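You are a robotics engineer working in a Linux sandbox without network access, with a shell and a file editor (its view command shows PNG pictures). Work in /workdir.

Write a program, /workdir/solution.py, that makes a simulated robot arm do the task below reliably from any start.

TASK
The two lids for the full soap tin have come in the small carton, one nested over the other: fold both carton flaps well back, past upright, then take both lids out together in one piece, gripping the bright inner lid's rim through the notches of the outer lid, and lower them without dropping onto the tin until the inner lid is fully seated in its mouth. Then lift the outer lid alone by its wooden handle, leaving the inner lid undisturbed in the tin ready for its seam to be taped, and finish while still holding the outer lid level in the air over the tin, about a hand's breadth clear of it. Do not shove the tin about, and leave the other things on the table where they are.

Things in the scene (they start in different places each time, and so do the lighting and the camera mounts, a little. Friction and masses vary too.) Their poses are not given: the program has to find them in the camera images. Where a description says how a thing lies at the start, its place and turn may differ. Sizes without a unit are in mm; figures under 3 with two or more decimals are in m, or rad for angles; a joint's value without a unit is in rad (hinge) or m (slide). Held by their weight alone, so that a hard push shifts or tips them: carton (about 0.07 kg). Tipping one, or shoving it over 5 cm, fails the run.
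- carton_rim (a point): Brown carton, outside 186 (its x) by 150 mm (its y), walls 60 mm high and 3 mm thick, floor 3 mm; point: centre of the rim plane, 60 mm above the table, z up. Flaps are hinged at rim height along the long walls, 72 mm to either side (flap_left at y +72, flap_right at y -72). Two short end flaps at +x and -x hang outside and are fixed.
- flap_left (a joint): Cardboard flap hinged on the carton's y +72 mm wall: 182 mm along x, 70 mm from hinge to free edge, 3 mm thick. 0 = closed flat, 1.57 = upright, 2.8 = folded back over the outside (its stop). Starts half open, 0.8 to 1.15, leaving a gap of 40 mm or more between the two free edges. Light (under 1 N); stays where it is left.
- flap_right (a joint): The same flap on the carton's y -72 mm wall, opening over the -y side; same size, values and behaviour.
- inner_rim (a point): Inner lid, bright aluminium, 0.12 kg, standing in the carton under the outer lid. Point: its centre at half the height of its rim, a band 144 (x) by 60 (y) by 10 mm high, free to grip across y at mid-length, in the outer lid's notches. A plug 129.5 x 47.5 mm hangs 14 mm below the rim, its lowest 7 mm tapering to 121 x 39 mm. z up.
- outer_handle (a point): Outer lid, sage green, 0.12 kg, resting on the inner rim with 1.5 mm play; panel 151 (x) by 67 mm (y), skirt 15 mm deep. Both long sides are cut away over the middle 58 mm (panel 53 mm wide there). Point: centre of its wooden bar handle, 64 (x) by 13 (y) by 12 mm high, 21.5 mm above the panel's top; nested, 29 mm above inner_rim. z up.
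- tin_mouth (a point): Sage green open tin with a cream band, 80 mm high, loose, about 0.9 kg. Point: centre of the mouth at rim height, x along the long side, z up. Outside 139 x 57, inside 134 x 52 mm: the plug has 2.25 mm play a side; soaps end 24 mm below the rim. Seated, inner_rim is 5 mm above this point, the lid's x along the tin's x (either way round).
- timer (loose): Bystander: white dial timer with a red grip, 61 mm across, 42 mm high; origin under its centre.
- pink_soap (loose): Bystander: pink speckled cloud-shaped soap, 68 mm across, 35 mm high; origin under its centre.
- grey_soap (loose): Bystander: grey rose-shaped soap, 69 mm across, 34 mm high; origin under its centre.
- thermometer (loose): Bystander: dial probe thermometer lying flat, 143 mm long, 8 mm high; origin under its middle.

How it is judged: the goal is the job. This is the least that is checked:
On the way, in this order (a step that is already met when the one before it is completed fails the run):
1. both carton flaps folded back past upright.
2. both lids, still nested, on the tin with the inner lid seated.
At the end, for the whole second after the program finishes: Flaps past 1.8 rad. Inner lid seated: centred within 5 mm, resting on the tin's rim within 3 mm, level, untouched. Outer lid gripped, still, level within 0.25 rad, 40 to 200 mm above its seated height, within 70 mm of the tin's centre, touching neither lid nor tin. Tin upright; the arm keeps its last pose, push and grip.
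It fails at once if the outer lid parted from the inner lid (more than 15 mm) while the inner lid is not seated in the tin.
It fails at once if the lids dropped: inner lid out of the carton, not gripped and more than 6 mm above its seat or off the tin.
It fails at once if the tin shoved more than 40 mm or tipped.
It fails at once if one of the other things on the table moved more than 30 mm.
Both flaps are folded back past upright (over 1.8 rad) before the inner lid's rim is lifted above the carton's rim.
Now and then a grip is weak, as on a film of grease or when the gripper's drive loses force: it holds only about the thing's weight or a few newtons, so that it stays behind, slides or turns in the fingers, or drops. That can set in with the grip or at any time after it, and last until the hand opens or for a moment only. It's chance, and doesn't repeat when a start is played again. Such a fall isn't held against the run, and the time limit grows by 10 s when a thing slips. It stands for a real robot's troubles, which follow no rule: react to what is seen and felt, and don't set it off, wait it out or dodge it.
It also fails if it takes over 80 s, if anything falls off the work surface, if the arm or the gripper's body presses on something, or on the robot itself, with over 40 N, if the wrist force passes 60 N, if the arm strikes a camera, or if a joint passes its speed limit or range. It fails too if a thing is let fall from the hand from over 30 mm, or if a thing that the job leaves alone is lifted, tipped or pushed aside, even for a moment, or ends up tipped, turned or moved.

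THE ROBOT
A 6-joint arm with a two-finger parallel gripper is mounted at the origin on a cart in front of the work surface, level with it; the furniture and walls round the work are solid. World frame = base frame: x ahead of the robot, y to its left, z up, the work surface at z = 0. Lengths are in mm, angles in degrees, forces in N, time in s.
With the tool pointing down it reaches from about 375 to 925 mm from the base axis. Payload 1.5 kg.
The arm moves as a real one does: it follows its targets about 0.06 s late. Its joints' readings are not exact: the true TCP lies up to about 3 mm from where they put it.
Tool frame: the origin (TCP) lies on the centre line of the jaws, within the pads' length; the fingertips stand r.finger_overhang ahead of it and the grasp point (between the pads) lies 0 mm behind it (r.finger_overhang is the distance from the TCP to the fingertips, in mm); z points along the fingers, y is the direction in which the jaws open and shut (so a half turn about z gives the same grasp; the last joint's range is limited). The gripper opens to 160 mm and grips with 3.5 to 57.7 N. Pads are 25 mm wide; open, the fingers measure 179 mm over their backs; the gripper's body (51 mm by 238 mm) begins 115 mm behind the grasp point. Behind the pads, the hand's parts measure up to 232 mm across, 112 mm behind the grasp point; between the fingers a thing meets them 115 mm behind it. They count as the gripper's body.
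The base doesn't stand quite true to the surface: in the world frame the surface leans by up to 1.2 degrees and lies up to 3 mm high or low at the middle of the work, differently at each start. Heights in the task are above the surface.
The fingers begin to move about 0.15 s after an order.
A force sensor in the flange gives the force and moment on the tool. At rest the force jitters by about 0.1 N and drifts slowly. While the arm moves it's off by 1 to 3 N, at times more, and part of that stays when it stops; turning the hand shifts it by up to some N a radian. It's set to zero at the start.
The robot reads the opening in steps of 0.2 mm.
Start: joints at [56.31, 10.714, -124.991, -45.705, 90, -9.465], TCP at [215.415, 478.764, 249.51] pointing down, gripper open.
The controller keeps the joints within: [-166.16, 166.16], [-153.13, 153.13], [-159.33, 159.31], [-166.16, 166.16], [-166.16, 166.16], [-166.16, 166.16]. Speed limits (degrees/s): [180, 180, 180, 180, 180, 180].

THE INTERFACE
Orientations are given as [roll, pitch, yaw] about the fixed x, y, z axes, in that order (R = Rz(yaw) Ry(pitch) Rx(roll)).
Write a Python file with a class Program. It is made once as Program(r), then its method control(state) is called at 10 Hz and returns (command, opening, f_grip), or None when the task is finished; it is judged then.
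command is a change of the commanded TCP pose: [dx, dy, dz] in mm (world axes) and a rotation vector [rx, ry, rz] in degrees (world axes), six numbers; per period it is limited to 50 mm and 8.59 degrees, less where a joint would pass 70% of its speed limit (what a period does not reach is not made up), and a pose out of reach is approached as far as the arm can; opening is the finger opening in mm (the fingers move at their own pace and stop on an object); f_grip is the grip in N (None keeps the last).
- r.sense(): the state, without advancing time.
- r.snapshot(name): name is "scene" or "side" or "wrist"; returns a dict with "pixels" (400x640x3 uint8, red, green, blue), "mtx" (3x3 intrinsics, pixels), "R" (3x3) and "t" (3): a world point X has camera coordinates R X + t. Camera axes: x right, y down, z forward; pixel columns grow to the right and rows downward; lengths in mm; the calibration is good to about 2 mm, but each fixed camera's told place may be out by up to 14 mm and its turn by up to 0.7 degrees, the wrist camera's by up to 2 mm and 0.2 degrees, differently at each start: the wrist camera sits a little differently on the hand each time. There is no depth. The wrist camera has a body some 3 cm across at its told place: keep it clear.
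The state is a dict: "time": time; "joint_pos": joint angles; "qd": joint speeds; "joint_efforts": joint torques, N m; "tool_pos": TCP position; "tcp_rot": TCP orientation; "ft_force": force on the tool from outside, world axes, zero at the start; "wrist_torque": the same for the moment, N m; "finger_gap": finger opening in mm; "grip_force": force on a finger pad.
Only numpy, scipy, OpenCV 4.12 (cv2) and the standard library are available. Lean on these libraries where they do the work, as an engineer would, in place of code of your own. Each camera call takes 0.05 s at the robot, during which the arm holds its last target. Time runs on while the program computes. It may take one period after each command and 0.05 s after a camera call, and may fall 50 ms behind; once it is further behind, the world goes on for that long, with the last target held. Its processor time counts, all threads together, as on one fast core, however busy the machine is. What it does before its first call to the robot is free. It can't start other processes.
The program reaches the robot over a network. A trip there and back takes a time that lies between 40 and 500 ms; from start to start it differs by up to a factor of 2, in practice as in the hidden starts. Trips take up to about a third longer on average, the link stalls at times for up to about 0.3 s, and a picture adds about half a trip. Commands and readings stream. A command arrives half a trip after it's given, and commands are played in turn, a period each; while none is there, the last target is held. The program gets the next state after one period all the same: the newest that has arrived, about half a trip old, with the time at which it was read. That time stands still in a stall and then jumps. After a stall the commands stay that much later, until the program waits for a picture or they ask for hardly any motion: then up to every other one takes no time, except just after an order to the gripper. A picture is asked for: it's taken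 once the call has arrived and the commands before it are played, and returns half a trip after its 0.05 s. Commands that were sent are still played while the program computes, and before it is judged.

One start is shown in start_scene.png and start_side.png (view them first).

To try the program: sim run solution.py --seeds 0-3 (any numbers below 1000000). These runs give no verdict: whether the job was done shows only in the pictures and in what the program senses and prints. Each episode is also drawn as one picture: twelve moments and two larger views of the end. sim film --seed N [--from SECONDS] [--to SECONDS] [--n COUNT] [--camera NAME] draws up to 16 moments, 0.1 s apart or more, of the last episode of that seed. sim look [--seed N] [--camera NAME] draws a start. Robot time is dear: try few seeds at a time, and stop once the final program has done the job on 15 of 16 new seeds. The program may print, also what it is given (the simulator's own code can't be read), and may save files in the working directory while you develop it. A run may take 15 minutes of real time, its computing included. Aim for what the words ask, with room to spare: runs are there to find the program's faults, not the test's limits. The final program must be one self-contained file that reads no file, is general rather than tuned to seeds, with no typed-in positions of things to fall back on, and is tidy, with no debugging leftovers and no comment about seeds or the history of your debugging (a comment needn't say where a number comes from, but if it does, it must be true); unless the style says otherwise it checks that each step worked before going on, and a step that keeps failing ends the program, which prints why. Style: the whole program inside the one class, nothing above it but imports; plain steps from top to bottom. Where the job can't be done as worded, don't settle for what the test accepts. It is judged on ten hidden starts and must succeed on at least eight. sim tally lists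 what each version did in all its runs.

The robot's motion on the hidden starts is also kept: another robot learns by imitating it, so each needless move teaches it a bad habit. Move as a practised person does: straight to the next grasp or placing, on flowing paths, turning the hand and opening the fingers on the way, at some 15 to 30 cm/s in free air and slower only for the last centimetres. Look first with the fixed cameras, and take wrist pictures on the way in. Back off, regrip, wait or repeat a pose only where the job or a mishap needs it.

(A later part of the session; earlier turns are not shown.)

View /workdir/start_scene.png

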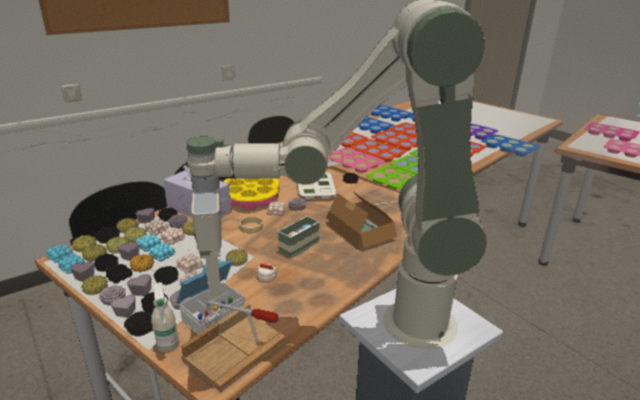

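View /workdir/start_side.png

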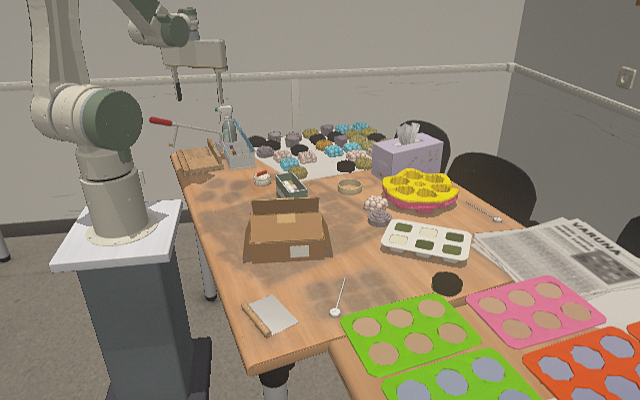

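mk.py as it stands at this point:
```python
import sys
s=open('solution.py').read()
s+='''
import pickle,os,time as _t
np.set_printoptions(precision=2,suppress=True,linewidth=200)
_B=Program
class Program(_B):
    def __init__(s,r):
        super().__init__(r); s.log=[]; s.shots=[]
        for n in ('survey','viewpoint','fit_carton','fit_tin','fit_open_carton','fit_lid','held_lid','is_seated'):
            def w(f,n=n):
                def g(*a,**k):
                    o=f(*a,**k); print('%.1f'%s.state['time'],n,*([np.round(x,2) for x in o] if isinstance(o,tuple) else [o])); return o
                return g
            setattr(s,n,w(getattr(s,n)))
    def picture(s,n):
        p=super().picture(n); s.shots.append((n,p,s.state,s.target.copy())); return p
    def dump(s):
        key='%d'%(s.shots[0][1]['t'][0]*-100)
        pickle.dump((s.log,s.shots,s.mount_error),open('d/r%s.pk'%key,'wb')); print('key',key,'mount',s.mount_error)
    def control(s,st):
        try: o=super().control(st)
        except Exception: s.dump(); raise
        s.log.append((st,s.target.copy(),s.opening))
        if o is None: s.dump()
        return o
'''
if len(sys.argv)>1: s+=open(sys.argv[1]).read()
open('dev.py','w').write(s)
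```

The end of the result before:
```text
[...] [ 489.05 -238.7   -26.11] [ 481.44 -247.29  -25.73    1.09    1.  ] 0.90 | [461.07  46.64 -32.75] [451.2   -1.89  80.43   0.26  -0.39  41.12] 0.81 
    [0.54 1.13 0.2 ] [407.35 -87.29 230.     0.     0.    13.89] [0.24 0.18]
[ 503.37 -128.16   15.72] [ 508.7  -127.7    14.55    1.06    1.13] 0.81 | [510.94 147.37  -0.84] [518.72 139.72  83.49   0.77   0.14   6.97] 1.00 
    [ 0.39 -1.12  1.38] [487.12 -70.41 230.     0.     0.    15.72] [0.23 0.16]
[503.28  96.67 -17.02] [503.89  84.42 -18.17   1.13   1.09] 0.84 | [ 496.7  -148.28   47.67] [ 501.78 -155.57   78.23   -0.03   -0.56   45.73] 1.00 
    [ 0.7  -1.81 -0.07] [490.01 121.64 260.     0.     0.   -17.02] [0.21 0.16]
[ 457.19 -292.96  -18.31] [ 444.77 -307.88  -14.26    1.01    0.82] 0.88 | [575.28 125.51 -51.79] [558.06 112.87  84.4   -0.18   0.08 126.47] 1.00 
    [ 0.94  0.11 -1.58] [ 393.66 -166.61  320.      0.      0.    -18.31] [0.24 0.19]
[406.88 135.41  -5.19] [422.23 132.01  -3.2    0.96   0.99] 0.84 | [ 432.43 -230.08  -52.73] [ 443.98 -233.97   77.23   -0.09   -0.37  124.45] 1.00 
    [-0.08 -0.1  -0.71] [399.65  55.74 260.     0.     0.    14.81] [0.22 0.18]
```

```bash
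cd /workdir; sed -i 's/yield_pose/expected/' solution.py; python3 mk.py; sim run dev.py --seeds 0-1
```

```text
seed 0: ran (17.08 s, 0.28 s of it while the program computed)
  peaks (forces smoothed over 0.04 s; joint_speed as a share of its limit): {'wrist_N': 9.56, 'joint_speed': 0.55}
  printed:
    0.4 survey [ 451.26 -140.78   38.25    1.      1.  ] [586.35  86.9   95.78]
    0.7 viewpoint [467.87  -0.34 230.     0.     0.   -11.75]
    3.4 fit_carton [ 462.63 -137.29   37.63    1.08    0.92] 0.89
    3.4 fit_tin [593.18  97.13  86.34  -0.23   0.06  97.26] 1.0
    6.3 fit_open_carton [ 462.81 -137.27   37.54    2.81    2.69]
    6.3 fit_lid [ 471.86 -142.79   29.77    1.15    0.44   35.02] 0.91
    10.4 fit_lid [592.89  96.83 130.39  -0.75  -0.99  97.26] 0.67
    10.4 held_lid [-0.3   0.15  2.05 -0.52 -1.05 -0.  ]
    13.4 fit_lid [595.61  97.11  95.28   0.01  -1.15  97.35] 0.67
    13.4 is_seated True
    15.7 fit_lid [592.61  97.26 205.28  -1.57   0.54  97.39] 0.64
    15.7 held_lid [  0.09   0.07 -20.06  -1.34   0.48   0.14]
    Done: inner lid seated, outer lid held over the tin.
    key 57577 mount [ 0.89  0.82 -0.25]
seed 1: ran (19.07 s, 0.33 s of it while the program computed)
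  peaks (forces smoothed over 0.04 s; joint_speed as a share of its limit): {'wrist_N': 15.07, 'joint_speed': 0.38}
  printed:
    0.3 survey [603.42 129.38  32.97   1.     1.  ] [ 473.94 -128.2  -109.21]
    0.6 viewpoint [465.11 158.87 350.     0.     0.    22.97]
    2.7 fit_carton [599.86 130.31  29.24   0.84   1.09] 0.86
    2.7 fit_tin [ 468.65 -127.25   84.      0.24    0.14   70.14] 1.0
    5.8 fit_open_carton [583.95 165.39  25.05   1.16   2.01]
    A flap is not folded back far enough: spreading again, lower down.
    7.7 fit_open_carton [589.4  165.98  30.67   2.83   1.94]
    A flap is not folded back far enough: spreading again, lower down.
    9.3 fit_open_carton [588.06 167.89  30.28   2.84   2.96]
    9.3 fit_lid [582.54 165.06  27.36   0.21   0.7   27.57] 0.8
    13.2 fit_lid [ 468.24 -127.94  130.39    0.28    0.44   70.12] 0.67
    13.2 held_lid [-0.9   0.35  4.38  0.04  0.3  -0.03]
    15.4 fit_lid [ 469.71 -127.53   93.13    0.68    0.1    70.16] 0.67
    15.4 is_seated True
    17.7 fit_lid [ 468.8  -127.09  202.55    0.66   -0.14   70.12] 0.64
    17.7 held_lid [ -0.09   0.41 -20.45   0.42  -0.28  -0.03]
    Done: inner lid seated, outer lid held over the tin.
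    key 58582 mount [-1.09  0.52 -0.2 ]
seed 0 drawn, picture: /workdir/pics/film_12_0.png
seed 1 drawn, picture: /workdir/pics/film_12_1.png
2 run
```

View /workdir/pics/film_12_1.png

```bash
cd /workdir; cat > show.py <<'E'
import pickle,sys,cv2,numpy as np
np.set_printoptions(precision=1,suppress=True,linewidth=200)
def log(k,a,b):
    L,S,m=pickle.load(open(f'd/r{k}.pk','rb'))
    for st,t,o in L:
        if a<=st['time']<=b: print('%.2f'%st['time'],t,o,'|',st['tool_pos'],st['ft_force'],np.round(st['wrist_torque']*100),'%.1f %.1f'%(st['finger_gap'],st['grip_force']))
def pics(ks,sel=slice(3,None),w=4):
    I=[]
    for k in ks:
        L,S,m=pickle.load(open(f'd/r{k}.pk','rb'))
        I+=[s[1]['pixels'][:330,:,::-1] for s in S[sel]]
    while len(I)%w: I.append(I[0]*0)
    cv2.imwrite('m.png',np.vstack([np.hstack(I[i:i+w]) for i in range(0,len(I),w)]))
E
python3 -c "
from show import *
log(57577,3.3,20); print(); log(58582,2.7,9.5);log(58582,13.2,16); pics([57577,58582],w=3)"
```

View /workdir/m.png

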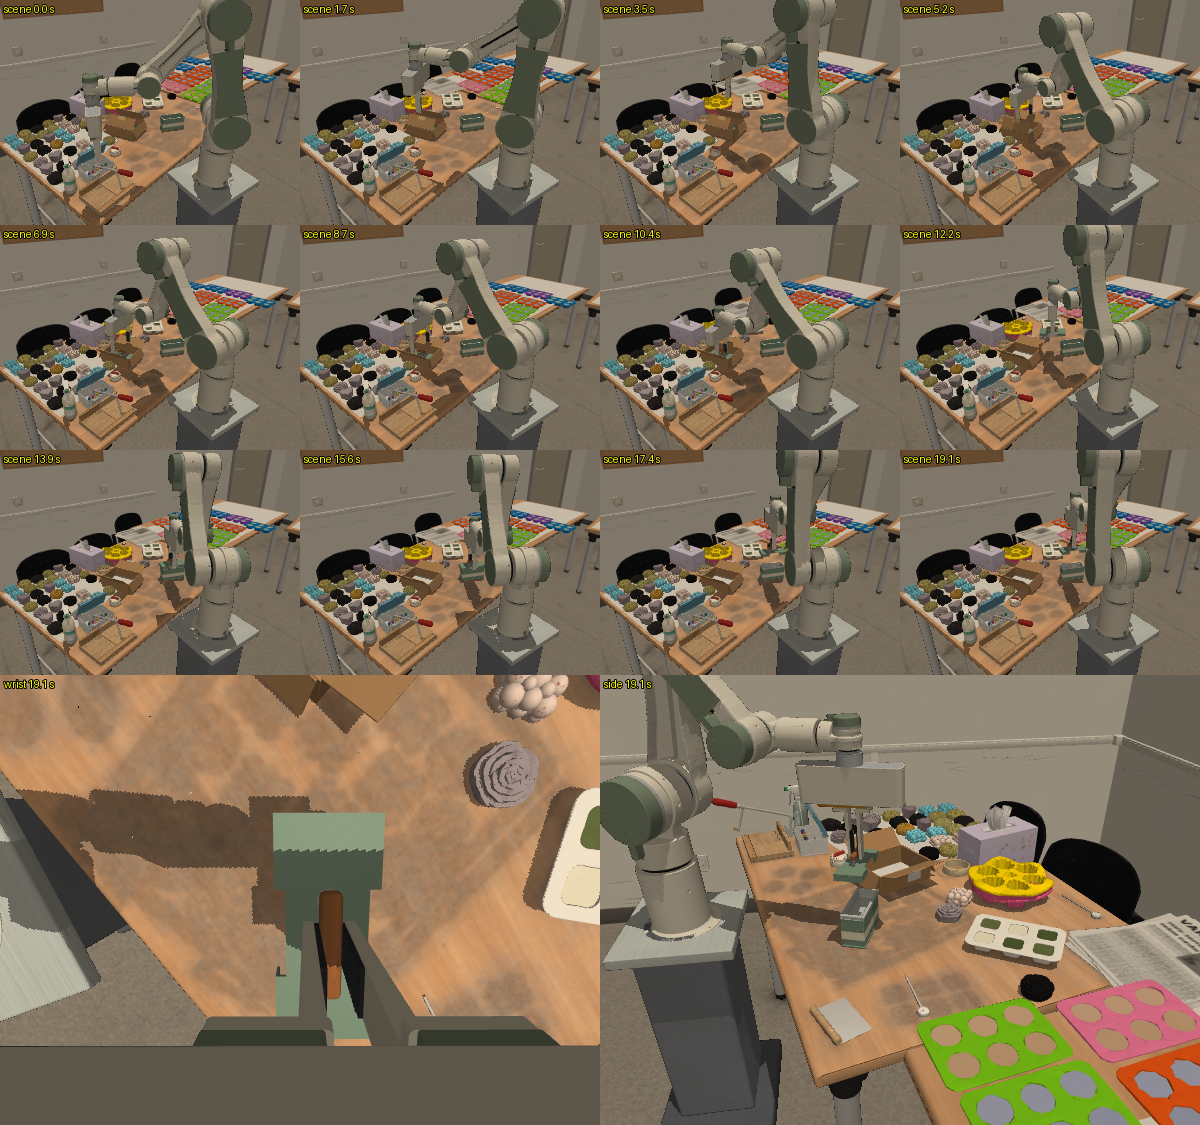

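```text
3.58 [467.1 -13.8 223.4   0.    0.   -6.7] 0 | [467.6  -0.2 230. ] [ 5.3 -6.7  0. ] [-23. -17.  -8.] 0.5 0.0
3.71 [466.  -30.7 215.2   0.    0.   -0.5] 0 | [468.4  -0.6 230.3] [ 5.2 -5.6  0.1] [-10. -16.  -7.] 0.5 0.0
3.81 [464.8 -51.  205.3   0.    0.    7. ] 0 | [469.4  -6.2 228.7] [ 6.2 -4.6  0.7] [ -5. -19.  -7.] 0.5 0.0
3.91 [463.6 -71.2 195.4   0.    0.   14.5] 0 | [468.4 -17.3 222.6] [ 6.2 -2.3 -0.1] [  8. -14.  -7.] 0.5 0.0
4.01 [462.4 -91.5 185.6   0.    0.   22. ] 0 | [467.2 -34.4 214.1] [ 5.1 -1.9 -0.2] [  1. -13.  -6.] 0.5 0.0
4.11 [ 461.2 -110.3  175.6    0.     0.    29. ] 0 | [466.2 -55.3 204.3] [ 6.  -4.9  0.8] [-18. -16.  -5.] 0.5 0.0
4.21 [ 460.4 -124.4  165.     0.     0.    34.2] 0 | [464.4 -74.7 194. ] [ 5.7 -4.1  0.1] [-16. -12.  -5.] 0.5 0.0
4.31 [ 460.  -131.7  153.8    0.     0.    36.9] 0 | [464.  -94.6 185.1] [ 4.3 -3.5 -0.1] [-21. -12.  -4.] 0.5 0.0
4.40 [ 459.8 -133.7  142.     0.     0.    37.6] 0 | [ 462.9 -111.6  175.7] [ 2.3 -2.5  0.3] [-19.  -8.  -3.] 0.5 0.0
4.52 [ 459.8 -133.7  130.     0.     0.    37.6] 0 | [ 462.2 -127.6  163.3] [ 3.1 -3.3 -0.2] [-24.  -5.  -2.] 0.5 0.0
4.60 [ 460.1 -134.   118.     0.     0.    37.6] 0 | [ 462.1 -132.9  153.8] [ 3.3 -1.7  0.4] [-13.  -5.  -2.] 0.5 0.0
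4.71 [ 460.8 -134.9  106.4    0.     0.    37.6] 160 | [ 462.  -134.6  140.8] [ 2.5 -2.2  0.9] [-6. -7. -2.] 0.5 0.0
4.81 [ 461.7 -136.1   97.1    0.     0.    37.6] 160 | [ 462.1 -134.5  128.7] [ 2.6 -1.9  0.2] [-2. -7. -2.] 0.5 0.0
4.91 [ 462.4 -137.    91.7    0.     0.    37.6] 160 | [ 462.5 -134.8  116.6] [ 3.6 -1.5  0.4] [-4. -7. -2.] 0.5 0.0
5.01 [ 462.6 -137.3   90.     0.     0.    37.6] 160 | [ 463.2 -135.5  104.8] [ 3.8 -1.8 -0.2] [ -5. -10.  -3.] 1.2 0.0
5.09 [ 462.6 -137.3   90.     0.     0.    37.6] 160 | [ 463.5 -136.1   96.6] [ 3.1 -1.2 -0.6] [ -6. -14.  -2.] 12.9 0.0
5.21 [ 462.6 -137.3   90.     0.     0.    37.6] 160 | [ 463.2 -136.7   90.1] [ 3.7 -1.8 -0.7] [ -4. -15.  -3.] 35.8 0.0
5.31 [ 462.6 -137.3   90.     0.     0.    37.6] 160 | [ 464.1 -137.3   90.1] [ 3.1 -1.   1.8] [ 2. -3. -2.] 55.9 1.2
5.40 [ 462.6 -137.3   90.     0.     0.    37.6] 160 | [ 464.2 -137.7   90.7] [ 2.6 -0.5  0.8] [-0. -7. -3.] 74.6 0.7
5.52 [ 462.6 -137.3   90.     0.     0.    37.6] 160 | [ 463.9 -137.7   90.9] [ 2.9 -1.5  1.2] [ -4. -11.  -2.] 98.2 0.4
5.62 [ 462.6 -137.3   90.     0.     0.    37.6] 160 | [ 463.5 -137.6   90.7] [ 3.2 -1.   0.7] [ -3. -15.  -4.] 118.5 0.3
5.71 [ 462.6 -137.3   90.     0.     0.    37.6] 160 | [ 463.  -137.7   90.4] [ 3.9 -2.3 -1.2] [-12. -20.  -2.] 137.0 1.3
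5.81 [ 462.6 -137.3   90.     0.     0.    37.6] 76 | [ 462.4 -137.3   90. ] [ 3.  -0.8 -0.2] [ 3. -3. -2.] 155.2 0.7
5.89 [ 462.6 -137.3   90.     0.     0.    37.6] 76 | [ 462.4 -137.3   90.1] [ 3.  -1.3  0. ] [ 1. -8. -3.] 159.2 0.5
6.00 [ 462.6 -137.3   90.     0.     0.    37.6] 76 | [ 462.4 -137.3   90.1] [ 3.3 -1.1  0.1] [ 2. -6. -2.] 159.9 0.5
6.11 [ 464.3 -138.3   86.6    0.2    0.1   37.2] 76 | [ 462.5 -137.4   90.1] [ 3.1 -1.3  0.2] [-4. -8. -2.] 159.2 0.0
6.51 [ 467.6 -140.3   77.8    0.6    0.2   36.3] 76 | [ 462.5 -137.4   90.1] [ 3.  -1.4  0. ] [-5. -9. -3.] 84.3 0.0
6.60 [ 470.8 -142.2   65.1    1.     0.4   35.5] 76 | [ 462.6 -137.4   90. ] [ 2.5 -1.4  0.8] [-3. -5. -2.] 77.2 0.0
6.71 [ 472.3 -143.1   51.9    1.1    0.4   35. ] 76 | [ 464.9 -138.8   86. ] [ 2.9 -1.   2.4] [-4. -2. -2.] 76.2 0.0
6.81 [ 472.1 -142.9   41.3    1.1    0.4   35. ] 76 | [ 468.6 -141.1   75.7] [ 2.8 -2.4  0.9] [-8. -6. -2.] 76.0 0.0
6.89 [ 471.9 -142.8   33.3    1.1    0.4   35. ] 76 | [ 471.3 -142.7   64.2] [ 3.6 -2.2  1.4] [ -8. -13.  -2.] 76.0 0.0
7.00 [ 471.8 -142.8   28.9    1.1    0.4   35. ] 76 | [ 472.3 -143.4   49.2] [ 3.8 -1.6 -0.2] [ -9. -17.  -3.] 76.0 0.0
7.12 [ 471.8 -142.8   27.4    1.1    0.4   35. ] 76 | [ 471.1 -142.8   36.5] [ 3.1 -0.8  0. ] [ -5. -13.  -3.] 76.0 0.0
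7.18 [ 471.8 -142.8   27.3    1.1    0.4   35. ] 76 | [ 470.9 -142.7   31.5] [ 3.2 -1.1  0.4] [ -7. -16.  -3.] 76.0 0.0
7.31 [ 471.8 -142.8   27.3    1.1    0.4   35. ] 55 | [ 471.3 -142.8   27.2] [ 3.9 -1.6 -0.5] [ -8. -17.  -2.] 76.0 0.0
7.41 [ 471.8 -142.8   27.3    1.1    0.4   35. ] 55 | [ 471.9 -143.1   27.2] [ 3.4 -1.5  0.1] [ -8. -16.  -2.] 76.0 0.0
7.49 [ 471.8 -142.8   27.3    1.1    0.4   35. ] 55 | [ 472.1 -143.2   27.4] [ 3.4 -1.6  0.1] [ -8. -14.  -2.] 76.0 0.0
7.60 [ 471.8 -142.8   27.3    1.1    0.4   35. ] 55 | [ 472.1 -143.2   27.4] [ 3.5 -1.6 -0. ] [ -7. -14.  -2.] 75.3 0.0
7.71 [ 471.8 -142.8   27.3    1.1    0.4   35. ] 55 | [ 472.1 -143.1   27.4] [ 4.1 -0.  -1. ] [-13. -32.  -1.] 60.1 0.9
7.81 [ 471.8 -142.8   28.4    1.1    0.4   35. ] 55 | [ 472.1 -143.1   27.4] [ 3.5 -1.3 -0.3] [ -1. -12.  -3.] 59.8 20.0
7.88 [ 471.9 -142.8   32.9    1.1    0.4   35. ] 55 | [ 472.1 -143.    27.4] [ 3.5 -1.5 -0.2] [ -3. -13.  -3.] 59.8 20.0
8.00 [ 472.  -142.8   44.     1.1    0.4   35. ] 55 | [ 472.  -143.    27.4] [ 3.9 -1.4 -2.1] [ -7. -22.  -3.] 59.8 20.0
8.11 [ 472.  -142.9   62.9    1.1    0.4   35. ] 55 | [ 471.5 -142.8   28.4] [ 4.  -1.4 -3.3] [ -6. -20.  -3.] 59.8 20.0
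8.20 [ 472.  -142.8   87.5    1.1    0.4   35. ] 55 | [ 471.  -142.6   32.7] [ 3.6 -1.4 -3.8] [-10. -24.  -2.] 59.8 20.0
8.30 [ 471.9 -142.8  114.5    1.1    0.4   35. ] 55 | [ 470.6 -142.3   43.9] [ 5.  -1.8 -3.9] [ -8. -30.  -3.] 59.8 20.0
8.41 [ 473.2 -140.2  138.5    1.1    0.4   35.7] 55 | [ 470.4 -142.1   65. ] [ 4.3 -1.6 -3.7] [ -4. -28.  -2.] 59.8 20.0
8.49 [ 477.8 -130.9  155.2    1.1    0.4   38.1] 55 | [ 470.  -142.1   86.2] [ 2.8 -1.4 -1.9] [-12. -16.  -2.] 59.8 20.0
8.62 [ 486.6 -113.6  162.8    1.     0.4   42.6] 55 | [ 470.2 -141.7  120.7] [ 2.6 -4.3 -2.6] [-22.  -3.  -3.] 59.8 20.0
8.71 [498.1 -90.9 164.3   0.9   0.4  48.5] 55 | [ 473.3 -139.8  143.2] [ 1.6 -3.7  3.4] [-21.   0.  -3.] 59.8 20.0
8.81 [510.2 -66.8 164.3   0.7   0.3  54.7] 55 | [ 475.4 -130.7  155.7] [-0.2 -2.4 -4.7] [-13.  33.  -3.] 59.8 20.0
8.91 [522.4 -42.7 164.3   0.6   0.3  61. ] 55 | [ 485.5 -114.2  165.1] [ 1.4 -3.5 -1.1] [-17.  -1.  -2.] 59.8 20.0
9.01 [534.6 -18.6 164.3   0.4   0.2  67.2] 55 | [496.3 -91.  166.3] [ 1.9 -1.1 -1.1] [-5. -4. -0.] 59.8 20.0
9.12 [546.8   5.5 164.3   0.3   0.2  73.5] 55 | [508.7 -64.3 165.1] [-0.1 -1.3 -1.7] [-1. -3. -0.] 59.8 20.0
9.20 [559.   29.6 164.3   0.2   0.2  79.7] 55 | [518.6 -44.1 164.5] [ 0.8 -1.6 -3.4] [-2. -4. -0.] 59.8 20.0
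9.28 [571.2  53.7 164.3   0.    0.1  86. ] 55 | [528.8 -24.  164.4] [ 0.4 -0.7 -2.7] [-0. -4.  0.] 59.8 20.0
9.41 [581.9  75.  163.   -0.1   0.1  91.5] 55 | [543.8   5.9 164.3] [-1.9 -0.4 -0.4] [-2.  4.  1.] 59.8 20.0
9.45 [589.2  89.5 158.2  -0.2   0.1  95.3] 55 | [548.8  16.  164.2] [-1.4  0.1 -1.3] [1. 6. 1.] 59.8 20.0
9.61 [592.5  95.9 149.4  -0.2   0.1  96.9] 55 | [567.9  53.7 164. ] [ 1.3  2.  -0.6] [ 28. -12.   1.] 59.8 20.0
9.71 [593.   97.1 139.4  -0.2   0.1  97.3] 55 | [577.2  70.6 163. ] [-3.3 -2.2 -3.3] [-24.   6.   2.] 59.8 20.0
9.81 [593.   97.1 132.2  -0.2   0.1  97.3] 55 | [585.8  88.3 159.6] [-3.1  0.2 -1.6] [7. 6. 3.] 59.8 20.0
9.90 [593.   97.1 129.   -0.2   0.1  97.3] 55 | [589.8  95.9 152.2] [-4.6  1.1 -1.8] [ 9. 13.  3.] 59.8 20.0
10.00 [593.   97.1 128.3  -0.2   0.1  97.3] 55 | [591.   97.4 141.1] [-4.4  0.9 -3.1] [ 1. 19.  1.] 59.8 20.0
10.11 [593.   97.2 127.2  -0.2   0.1  97.3] 55 | [591.2  97.1 131.6] [-4.  -0.3 -2.6] [ 0. 18.  1.] 59.8 20.0
10.48 [593.   97.3 123.7  -0.2   0.4  97.3] 55 | [592.5  97.1 128. ] [-3.7  0.  -2.4] [ 1. 14.  0.] 59.8 20.0
10.57 [593.   97.5 118.4  -0.2   0.7  97.3] 55 | [592.8  97.1 128.2] [-4.4 -0.3 -2.2] [-1. 18.  0.] 59.8 20.0
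10.68 [593.   97.6 113.   -0.2   1.   97.3] 55 | [594.   96.5 127.4] [-3.7 -0.7 -0.8] [-4. 14.  1.] 59.8 20.0
10.78 [593.   97.6 108.9  -0.2   1.1  97.3] 55 | [594.4  96.6 122.5] [-4.6 -0.9 -1.7] [-0. 15.  1.] 59.8 20.0
10.88 [593.   97.6 105.3  -0.2   1.1  97.3] 55 | [593.5  97.2 115.8] [-4.  -0.3 -2. ] [ 2. 17.  0.] 59.8 20.0
10.98 [593.1  97.5 101.9  -0.2   1.1  97.3] 55 | [592.5  97.6 110.2] [-4.1 -0.3 -3.1] [ 3. 21.  0.] 59.8 20.0
11.08 [593.1  97.4  99.3  -0.2   1.1  97.3] 55 | [593.2  97.6 107. ] [-3.9 -0.6 -2.9] [ 3. 15.  0.] 59.8 20.0
11.18 [593.1  97.4  97.8  -0.2   1.1  97.3] 55 | [593.3  97.5 103.9] [-4.3 -0.1 -2.8] [ 2. 16.  1.] 59.8 20.0
11.28 [593.1  97.4  97.3  -0.2   1.1  97.3] 55 | [593.2  97.5 100.9] [-4.7 -0.2 -2.1] [ 2. 18.  1.] 59.8 20.0
11.38 [593.1  97.4  96.9  -0.2   1.1  97.3] 55 | [593.   97.3  98.4] [-4.  -1.  -2.7] [-5. 15.  0.] 59.8 20.0
11.47 [593.1  97.4  96.5  -0.2   1.1  97.3] 55 | [593.   97.3  97.3] [-3.8 -0.5 -3.1] [-4. 14.  1.] 59.8 20.0
11.57 [593.1  97.4  96.1  -0.2   1.1  97.3] 55 | [593.3  97.4  97.3] [-4.  -0.4 -2.3] [-5. 15.  1.] 59.8 20.0
11.68 [593.1  97.4  95.7  -0.2   1.1  97.3] 55 | [593.4  97.4  97.1] [-4.  -0.8 -2.2] [-4. 15.  1.] 59.8 20.0
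11.77 [593.1  97.4  95.3  -0.2   1.1  97.3] 55 | [593.3  97.4  96.7] [-3.9 -0.7 -2.3] [-3. 13.  1.] 59.8 20.0
11.88 [593.1  97.4  94.9  -0.2   1.1  97.3] 55 | [593.1  97.4  96. ] [-3.9 -0.8 -2.5] [-7. 14.  1.] 59.8 20.0
11.97 [593.1  97.3  94.5  -0.2   1.1  97.3] 55 | [593.1  97.4  95.6] [-3.6 -0.6 -2.5] [-10.  13.   1.] 59.8 20.0
12.07 [593.1  97.3  94.1  -0.2   1.1  97.3] 55 | [593.2  97.4  95.3] [-3.4 -1.  -2.4] [-11.  13.   2.] 59.8 20.0
12.18 [593.1  97.3  93.7  -0.2   1.1  97.3] 55 | [593.2  97.4  94.8] [-3.6 -0.8 -2.3] [-13.  13.   1.] 59.8 20.0
12.28 [593.1  97.3  93.3  -0.2   1.1  97.3] 55 | [593.1  97.4  94.4] [-3.8 -0.8 -2.4] [-14.  14.   1.] 59.8 20.0
12.35 [593.1  97.3  92.9  -0.2   1.1  97.3] 55 | [593.1  97.4  94.1] [-3.8 -0.8 -1.9] [-15.  19.   3.] 59.8 20.0
12.47 [593.1  97.3  92.5  -0.2   1.1  97.3] 55 | [593.4  97.4  93.9] [-4.6 -1.1 -0.1] [-16.  34.   6.] 59.8 20.0
12.57 [593.1  97.3  92.1  -0.2   1.1  97.3] 55 | [593.6  97.4  93.7] [-4.5 -1.4  1.1] [-14.  43.   7.] 59.8 20.0
12.68 [593.1  97.3  91.7  -0.2   1.1  97.3] 55 | [593.8  97.4  93.5] [-4.8 -1.8  2.1] [-14.  53.   8.] 59.8 20.0
12.78 [593.1  97.3  91.3  -0.2   1.1  97.3] 55 | [593.8  97.4  93. ] [-4.6 -1.6  3. ] [-15.  47.   6.] 59.8 20.0
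12.88 [593.1  97.3  91.3  -0.2   1.1  97.3] 70 | [594.1  97.4  93. ] [-5.5 -1.7  6.4] [-18.  78.   6.] 59.8 20.0
12.97 [593.1  97.3  91.3  -0.2   1.1  97.3] 70 | [594.4  97.4  93. ] [-5.5 -2.   8.2] [-19.  88.   5.] 59.8 20.0
13.06 [593.1  97.3  91.3  -0.2   1.1  97.3] 70 | [594.8  97.5  93. ] [-5.9 -1.7  9.6] [-17. 101.   5.] 59.8 20.0
13.18 [593.4  97.2  93.3  -0.2   0.8  97.3] 70 | [594.5  97.7  92.7] [-3.2 -0.1  1. ] [1. 9. 0.] 61.2 0.0
13.53 [594.2  97.1  99.2  -0.1   0.2  97.3] 70 | [593.   97.7  91.1] [-4.1 -0.3  0.1] [ 1. 15.  1.] 70.0 0.0
13.62 [595.   96.9 107.4  -0.1  -0.6  97.3] 70 | [592.   97.7  90.6] [-4.   0.2 -0.9] [ 3. 13.  1.] 70.0 0.0
13.72 [595.5  96.7 113.9  -0.   -1.   97.3] 24 | [591.1  97.6  93. ] [-5.   0.3 -1.9] [ 3. 17.  0.] 70.0 0.0
13.82 [595.7  96.7 116.5   0.   -1.1  97.4] 24 | [593.3  97.1 101.1] [-4.5 -1.  -0.9] [-2. 13.  1.] 70.0 0.0
13.90 [595.7  96.7 116.8   0.   -1.1  97.4] 24 | [595.7  96.5 109.9] [-4.6 -1.   0.7] [-6. 12. -0.] 70.0 0.0
14.02 [595.7  96.7 116.8   0.   -1.1  97.4] 8 | [597.1  96.2 117.5] [-4.1 -0.5  1.1] [-7. 11.  1.] 66.8 0.0
14.12 [595.7  96.7 116.8   0.   -1.1  97.4] 8 | [596.1  96.5 117.8] [-4.  -0.3  0.2] [-2. 16.  1.] 49.7 0.0
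14.22 [595.7  96.7 116.8   0.   -1.1  97.4] 8 | [595.8  96.4 117.3] [-3.9 -0.4  0.1] [-5. 14.  2.] 30.5 0.0
14.32 [595.7  96.7 116.8   0.   -1.1  97.4] 8 | [595.6  96.4 116.8] [-4.4 -0.1  0.1] [-5. 17.  1.] 23.3 0.0
14.41 [595.7  96.7 117.9   0.   -1.1  97.4] 8 | [595.6  96.5 116.8] [-3.9 -0.3  0.2] [-5. 12.  1.] 12.9 20.0
14.50 [595.7  96.6 121.4   0.   -1.1  97.4] 8 | [595.7  96.5 116.8] [-3.9 -0.2  0.6] [-4. 13.  2.] 12.9 20.0
14.62 [595.6  96.5 128.6  -0.   -1.1  97.3] 8 | [595.7  96.5 116.8] [-3.6 -0.3  0.6] [-5.  6.  1.] 12.9 20.0
14.71 [595.4  96.5 140.   -0.   -1.   97.3] 8 | [594.7  96.4 116.8] [-3.6 -0.2 -1.4] [-5.  8.  1.] 12.9 20.0
14.81 [594.9  96.6 155.1  -0.1  -0.8  97.3] 8 | [593.8  96.4 120.1] [-3.4  0.5 -1.8] [-3. 12.  1.] 12.9 20.0
14.93 [594.4  96.7 172.6  -0.1  -0.6  97.3] 8 | [594.5  96.4 130.8] [-3.6 -0.7 -3.1] [-1.  9.  1.] 12.9 20.0
15.02 [593.8  96.9 190.6  -0.1  -0.4  97.3] 8 | [594.8  96.  143.1] [-4.  -1.1 -3.1] [-4.  7.  1.] 12.9 20.0
15.12 [593.2  97.  206.9  -0.2  -0.2  97.3] 8 | [594.4  96.3 159.4] [-3.8  0.3 -1.6] [-2. 11.  1.] 12.9 20.0
15.22 [592.8  97.1 218.5  -0.2  -0.   97.3] 8 | [593.8  96.5 177.6] [-3.6 -0.1 -2.1] [-3. 14.  1.] 12.9 20.0
15.32 [592.6  97.2 224.   -0.2   0.   97.3] 8 | [593.5  96.7 196.1] [-4.9 -0.4 -1.8] [-4. 17.  1.] 12.9 20.0
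15.42 [592.6  97.2 225.3  -0.2   0.1  97.3] 8 | [593.4  96.9 212.3] [-4.7 -0.9  0.3] [-3. 20.  1.] 12.9 20.0
15.52 [592.6  97.2 225.3  -0.2   0.1  97.3] 8 | [593.4  97.  223.2] [-5.3 -0.8 -0.4] [-6. 22.  1.] 12.9 20.0

2.96 [475.8 156.2 335.7   0.    0.   23.4] 0 | [464.6 158.8 349.6] [-4.2 -0.7 -0.4] [-3.  6. -1.] 0.5 0.0
3.06 [489.1 152.8 317.9   0.    0.   24.1] 0 | [467.3 159.3 348.8] [-4.  -0.8  0.2] [ 2.  6. -1.] 0.5 0.0
3.17 [505.1 148.8 296.5   0.    0.   24.8] 0 | [475.8 157.9 340.7] [-3.7 -0.7  1.5] [-2.  5. -1.] 0.5 0.0
3.26 [521.  144.8 275.1   0.    0.   25.5] 0 | [486.7 155.4 325.2] [-1.9  0.7  0.9] [ 5. -6. -0.] 0.5 0.0
3.36 [537.  140.8 253.8   0.    0.   26.2] 0 | [500. 152. 305.] [-5.9  0.7  0.7] [12. 10.  0.] 0.5 0.0
3.46 [553.  136.7 232.4   0.    0.   27. ] 0 | [516.  147.3 282.1] [-3.5 -0.5  0.5] [ 2.  4. -1.] 0.5 0.0
3.56 [569.  132.7 211.    0.    0.   27.7] 0 | [531.1 143.  259.1] [-4.3 -1.1 -1.1] [-2.  4.  1.] 0.5 0.0
3.64 [584.  128.9 190.1   0.    0.   28.4] 0 | [544.4 139.7 241. ] [-2.4 -1.2 -1.9] [-4.  4.  0.] 0.5 0.0
3.75 [595.5 126.1 171.4   0.    0.   28.9] 0 | [561.9 135.4 217.8] [-1.4 -0.5 -0.2] [-2.  4.  1.] 0.5 0.0
3.86 [601.6 124.5 155.8   0.    0.   29.2] 0 | [578.6 131.  194.4] [-3.7 -0.7 -0.9] [-3.  2. -0.] 0.5 0.0
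3.96 [603.4 124.1 142.8   0.    0.   29.2] 0 | [591.4 127.5 174.1] [-4.1 -1.2 -2.4] [-8.  3.  0.] 0.5 0.0
4.07 [603.4 124.1 130.8   0.    0.   29.2] 0 | [599.8 125.2 155.5] [-2.8 -0.5 -0.3] [-8.  4.  1.] 0.5 0.0
4.15 [603.1 124.6 118.9   0.    0.   29.2] 0 | [602.6 124.6 144.1] [-2.9 -1.7 -0.2] [-7.  6. -0.] 0.5 0.0
4.27 [602.2 126.1 107.2   0.    0.   29.2] 160 | [604.4 124.8 131.2] [-2.3 -1.3  0.5] [-4.  4.  0.] 0.5 0.0
4.37 [601.  128.2  97.6   0.    0.   29.2] 160 | [604.1 124.8 119.5] [-2.3 -1.3  1.5] [-3.  4.  0.] 0.5 0.0
4.44 [600.2 129.8  91.9   0.    0.   29.2] 160 | [603.8 125.  110.7] [-2.8 -1.8  0.6] [-7.  2.  0.] 0.5 0.0
4.56 [599.9 130.3  90.    0.    0.   29.2] 160 | [601.9 127.   97.7] [-2.4 -1.2 -0. ] [-4.  4. -1.] 7.4 0.0
4.66 [599.9 130.3  90.    0.    0.   29.2] 160 | [599.9 129.1  90.7] [-2.9 -0.9 -1. ] [-6.  4. -1.] 25.6 0.6
4.75 [599.9 130.3  90.    0.    0.   29.2] 160 | [601.7 128.8  90.5] [-1.6 -3.3  4.9] [-61. -26.  -1.] 44.1 3.2
4.85 [599.9 130.3  90.    0.    0.   29.2] 160 | [602.9 129.1  91.6] [-0.3 -4.9  6. ] [-72. -37.  -2.] 64.2 2.6
4.95 [599.9 130.3  90.    0.    0.   29.2] 160 | [602.7 129.5  91.8] [-1.3 -5.2  6.8] [-53. -18.  -2.] 84.5 4.2
5.05 [599.9 130.3  90.    0.    0.   29.2] 160 | [603.9 128.3  93. ] [-2.1 -9.1 12.6] [-105.   -1.    2.] 104.9 7.4
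5.16 [599.9 130.3  90.    0.    0.   29.2] 160 | [603.5 129.9  93. ] [-0.6 -3.7  3.8] [-27. -28.  -5.] 126.8 1.5
5.27 [599.9 130.3  90.    0.    0.   29.2] 160 | [600.4 130.7  90.5] [-2.4 -1.6  0.5] [-15.   2.   2.] 149.0 0.4
5.36 [599.9 130.3  90.    0.    0.   29.2] 76 | [600.2 131.   90.4] [-2.3 -1.3  0.3] [-4. -2. -3.] 158.2 0.3
5.46 [599.9 130.3  90.    0.    0.   29.2] 76 | [600.2 130.7  90.4] [-2.4 -1.5  0.4] [-8. -2. -1.] 159.9 0.2
5.57 [599.9 130.3  90.    0.    0.   29.2] 76 | [600.2 130.7  90.3] [-2.2 -1.1  0.7] [-5. -2. -2.] 159.9 0.2
5.67 [599.  132.1  89.8   0.    0.   29.2] 160 | [599.7 130.7  89.9] [-3.1 -1.1 -0.2] [-1.  5. -0.] 151.8 0.0
5.93 [596.6 137.6  89.2   0.    0.   29.2] 160 | [599.5 130.5  89.8] [-2.9 -1.1 -0.1] [-3.  4.  0.] 99.3 0.0
6.03 [592.5 146.6  88.1   0.    0.   29.2] 160 | [599.2 131.1  89.7] [-2.7 -1.9  0.6] [-7.  1. -1.] 80.9 0.0
6.14 [588.2 156.1  87.1   0.    0.   29.2] 160 | [597.3 135.2  89.1] [-2.4 -1.4 -0. ] [-9.  2. -1.] 85.0 0.0
6.25 [585.3 162.3  86.3   0.    0.   29.2] 160 | [593.4 144.1  88.3] [-2.5 -0.9  0.6] [-7.  3. -1.] 104.9 0.0
6.34 [584.1 165.   86.    0.    0.   29.2] 160 | [589.2 153.3  87.2] [-3.4 -1.9 -0.3] [-12.   4.  -1.] 123.4 0.3
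6.45 [584.  165.4  86.    0.    0.   29.2] 160 | [585.6 161.3  86.5] [-1.4 -2.8 -0.6] [-52. -26.  -0.] 145.3 0.9
6.53 [584.  165.4  86.    0.    0.   29.2] 160 | [584.1 164.3  85.9] [-2.2 -2.  -0.8] [-33.  -9.   0.] 157.1 0.5
6.64 [584.  165.4  86.    0.    0.   29.2] 160 | [583.7 165.8  85.9] [-2.7 -1.8 -0.1] [-16.   5.   2.] 159.6 0.2
6.73 [584.  165.4  86.    0.    0.   29.2] 160 | [583.7 165.7  85.9] [-2.7 -1.9  0. ] [-19.   1.   1.] 159.9 0.3
6.84 [584.  165.4  86.    0.    0.   29.2] 160 | [583.8 165.7  85.9] [-2.8 -1.6 -0.1] [-13.   5.   0.] 159.9 0.3
6.94 [584.  165.4  86.    0.    0.   29.2] 160 | [583.8 165.7  85.9] [-2.4 -1.4 -0.1] [-15.   4.   2.] 159.9 0.2
7.04 [584.  165.4  86.    0.    0.   29.2] 160 | [583.8 165.7  85.9] [-2.5 -1.5 -0.1] [-17.   4.   2.] 159.9 0.2
7.14 [584.  165.4  86.    0.    0.   29.2] 160 | [583.8 165.7  85.9] [-2.5 -1.6  0. ] [-15.   5.   2.] 159.9 0.2
7.24 [584.  165.4  86.    0.    0.   29.2] 76 | [583.8 165.7  85.9] [-2.6 -1.6 -0.2] [-15.   6.   2.] 159.9 0.2
7.34 [584.  165.4  86.    0.    0.   29.2] 76 | [583.8 165.7  85.9] [-2.7 -1.1 -0.1] [-7.  5.  1.] 159.9 0.1
7.44 [584.  165.4  86.    0.    0.   29.2] 76 | [583.8 165.7  85.9] [-2.8 -1.3 -0. ] [-6.  5. -0.] 159.9 0.0
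7.55 [584.9 165.5  85.3   0.    0.   29.2] 160 | [583.8 165.7  85.9] [-2.7 -1.2 -0.2] [-3.  5. -1.] 151.8 0.0
7.83 [586.7 165.7  84.    0.    0.   29.2] 160 | [583.8 165.6  85.9] [-2.5 -0.9 -0. ] [-4.  3. -1.] 97.7 0.0
7.92 [588.5 165.9  82.7   0.    0.   29.2] 160 | [584.  165.7  85.6] [-3.1 -1.3  0.2] [-3.  5. -1.] 80.2 0.0
8.03 [589.4 166.   82.    0.    0.   29.2] 160 | [585.7 165.8  84.6] [-3.1 -0.4  0.2] [-3.  4. -1.] 85.0 0.0
8.12 [589.4 166.   82.    0.    0.   29.2] 160 | [588.1 166.   83.3] [-2.6 -1.   0. ] [-3.  3. -1.] 103.3 0.0
8.22 [589.4 166.   82.    0.    0.   29.2] 160 | [589.3 166.   82.1] [-2.9 -0.6 -0.5] [-3.  4. -0.] 121.7 0.0
8.32 [589.4 166.   82.    0.    0.   29.2] 160 | [589.4 166.   81.7] [-3.4 -0.9 -0. ] [-4.  5. -0.] 143.7 0.0
8.42 [589.4 166.   82.    0.    0.   29.2] 160 | [589.5 166.   81.8] [-3.1 -0.9  0.3] [-2.  3.  0.] 157.1 0.0
8.53 [589.4 166.   82.    0.    0.   29.2] 160 | [589.7 165.4  81.9] [-2.5 -1.9 -0.1] [-27. -13.  -2.] 159.6 0.4
8.62 [589.4 166.   82.    0.    0.   29.2] 160 | [589.6 165.5  81.8] [-2.4 -1.6  0.1] [-17. -10.  -1.] 159.9 0.3
8.72 [589.4 166.   82.    0.    0.   29.2] 160 | [589.5 165.6  81.8] [-2.4 -1.4  0. ] [-17. -11.  -2.] 159.9 0.3
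8.82 [589.4 166.   82.    0.    0.   29.2] 76 | [589.5 165.6  81.8] [-2.8 -1.5  0.1] [-15.  -6.  -0.] 159.9 0.2
8.93 [589.4 166.   82.    0.    0.   29.2] 76 | [589.5 165.6  81.9] [-3.1 -1.3 -0. ] [-13.  -3.  -1.] 159.9 0.2
9.01 [589.4 166.   82.    0.    0.   29.2] 76 | [589.5 165.7  81.9] [-3.2 -1.2  0. ] [-12.   0.  -0.] 159.9 0.1
9.12 [588.3 165.8  79.    0.    0.1  29. ] 76 | [589.4 165.8  82. ] [-3.4 -1.  -0. ] [-5.  5. -0.] 153.2 0.0
9.47 [586.2 165.6  71.    0.1   0.3  28.4] 76 | [589.4 165.8  82. ] [-3.  -0.9 -0. ] [-2.  4. -1.] 85.9 0.0
13.25 [ 468.9 -127.   121.3    0.2    0.1   70.1] 55 | [ 469.6 -127.5  127.3] [ 0.7  0.5 -2. ] [-0. -3.  0.] 59.8 20.0
13.35 [ 469.  -126.8  115.9    0.2   -0.    70.1] 55 | [ 469.9 -127.6  126.8] [ 0.8  0.4 -1.8] [-0. -1. -0.] 59.8 20.0
13.45 [ 469.  -126.6  110.1    0.2   -0.1   70.1] 55 | [ 470.1 -127.4  123.8] [ 0.4 -0.3 -1.3] [ 0. -3. -0.] 59.8 20.0
13.55 [ 469.  -126.4  105.6    0.2   -0.2   70.1] 55 | [ 469.6 -126.7  117.9] [ 0.6  0.6 -1.5] [-0. -2. -1.] 59.8 20.0
13.66 [ 469.  -126.4  101.8    0.2   -0.2   70.1] 55 | [ 469.  -126.   110.6] [ 1.3  0.1 -1.9] [-2. -4. -1.] 59.8 20.0
13.75 [ 469.  -126.4   98.3    0.2   -0.2   70.1] 55 | [ 468.7 -125.8  106.5] [ 0.3  0.3 -2. ] [-2.  7. -0.] 59.8 20.0
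13.85 [ 469.  -126.4   95.3    0.2   -0.2   70.1] 55 | [ 469.2 -126.1  103. ] [ 0.3  0.3 -3. ] [-6.  5.  0.] 59.8 20.0
13.95 [ 469.  -126.4   93.4    0.2   -0.2   70.1] 55 | [ 469.2 -127.    99.9] [-1.2 -1.4 -0.3] [-40.  24.   3.] 59.8 20.0
14.05 [ 469.  -126.4   92.7    0.2   -0.2   70.1] 55 | [ 469.7 -128.    97.3] [-0.9 -3.4  2.1] [-56.  28.   1.] 59.8 20.0
14.15 [ 469.  -126.4   92.6    0.2   -0.2   70.1] 55 | [ 468.5 -126.6   93.7] [-0.1 -1.5 -2.4] [-45.  20.  -0.] 59.8 20.0
14.25 [ 469.  -126.4   92.2    0.2   -0.2   70.1] 55 | [ 468.4 -126.6   92.4] [-0.5 -1.7 -1.5] [-48.  25.   2.] 59.8 20.0
14.35 [ 469.  -126.4   91.8    0.2   -0.2   70.1] 55 | [ 468.5 -126.6   92.3] [-0.8 -1.7 -2.1] [-50.  31.   3.] 59.8 20.0
14.46 [ 469.  -126.4   91.4    0.2   -0.2   70.1] 55 | [ 468.8 -126.7   92.5] [-1.2 -1.4 -2.5] [-54.  35.   3.] 59.8 20.0
14.56 [ 469.  -126.4   91.     0.2   -0.2   70.1] 55 | [ 469.  -126.8   92.2] [-1.1 -1.7 -1.9] [-57.  32.   3.] 59.8 20.0
14.64 [ 469.  -126.4   90.6    0.2   -0.2   70.1] 55 | [ 469.2 -126.9   91.9] [-0.9 -1.9 -1.5] [-63.  27.   2.] 59.8 20.0
14.75 [ 469.  -126.4   90.2    0.2   -0.2   70.1] 55 | [ 469.2 -126.9   91.5] [-0.6 -2.4 -1.7] [-64.  25.   1.] 59.8 20.0
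14.86 [ 469.  -126.4   89.8    0.2   -0.2   70.1] 55 | [ 469.3 -126.6   91. ] [-0.7 -1.4 -0.2] [-50.  32.  -1.] 59.8 20.0
14.96 [ 469.  -126.4   89.8    0.2   -0.2   70.1] 70 | [ 469.6 -126.7   91. ] [-2.1 -0.7  4.3] [-29.  78.   1.] 59.8 20.0
15.06 [ 469.  -126.4   89.8    0.2   -0.2   70.1] 70 | [ 470.  -126.8   91. ] [-2.6 -0.2  7.9] [-15. 103.   1.] 59.8 20.0
15.15 [ 469.  -126.4   89.8    0.2   -0.2   70.1] 70 | [ 470.2 -126.9   91. ] [-2.5 -0.7  8.1] [-17.  95.   0.] 59.8 20.0
15.25 [ 469.1 -126.5   91.8    0.3   -0.1   70.1] 70 | [ 470.  -125.6   90.2] [ 0.   0.1 -0.9] [-6.  3.  0.] 65.1 0.0
15.52 [ 469.4 -126.9   97.8    0.4   -0.    70.1] 70 | [ 469.4 -126.2   90. ] [ 0.4  0.2 -0.1] [-3.  2.  0.] 70.0 0.0
15.62 [ 469.7 -127.3  105.9    0.6    0.    70.2] 24 | [ 467.7 -125.8   89.7] [-0.5 -0.1 -1.3] [-4.  8.  0.] 70.0 0.0
15.72 [ 469.9 -127.5  112.2    0.7    0.1   70.2] 24 | [ 467.6 -126.    91.8] [ 0.3  0.  -2.4] [-6.  1. -0.] 70.0 0.0
15.82 [ 470.  -127.6  114.5    0.7    0.1   70.2] 24 | [ 468.3 -126.2   99. ] [ 0.6  0.7 -1.6] [-2. -3. -0.] 70.0 0.0
15.92 [ 470.  -127.6  114.6    0.7    0.1   70.2] 24 | [ 469.8 -127.1  107.9] [ 0.8  0.5 -0.1] [-2.  0.  1.] 68.6 0.0
```

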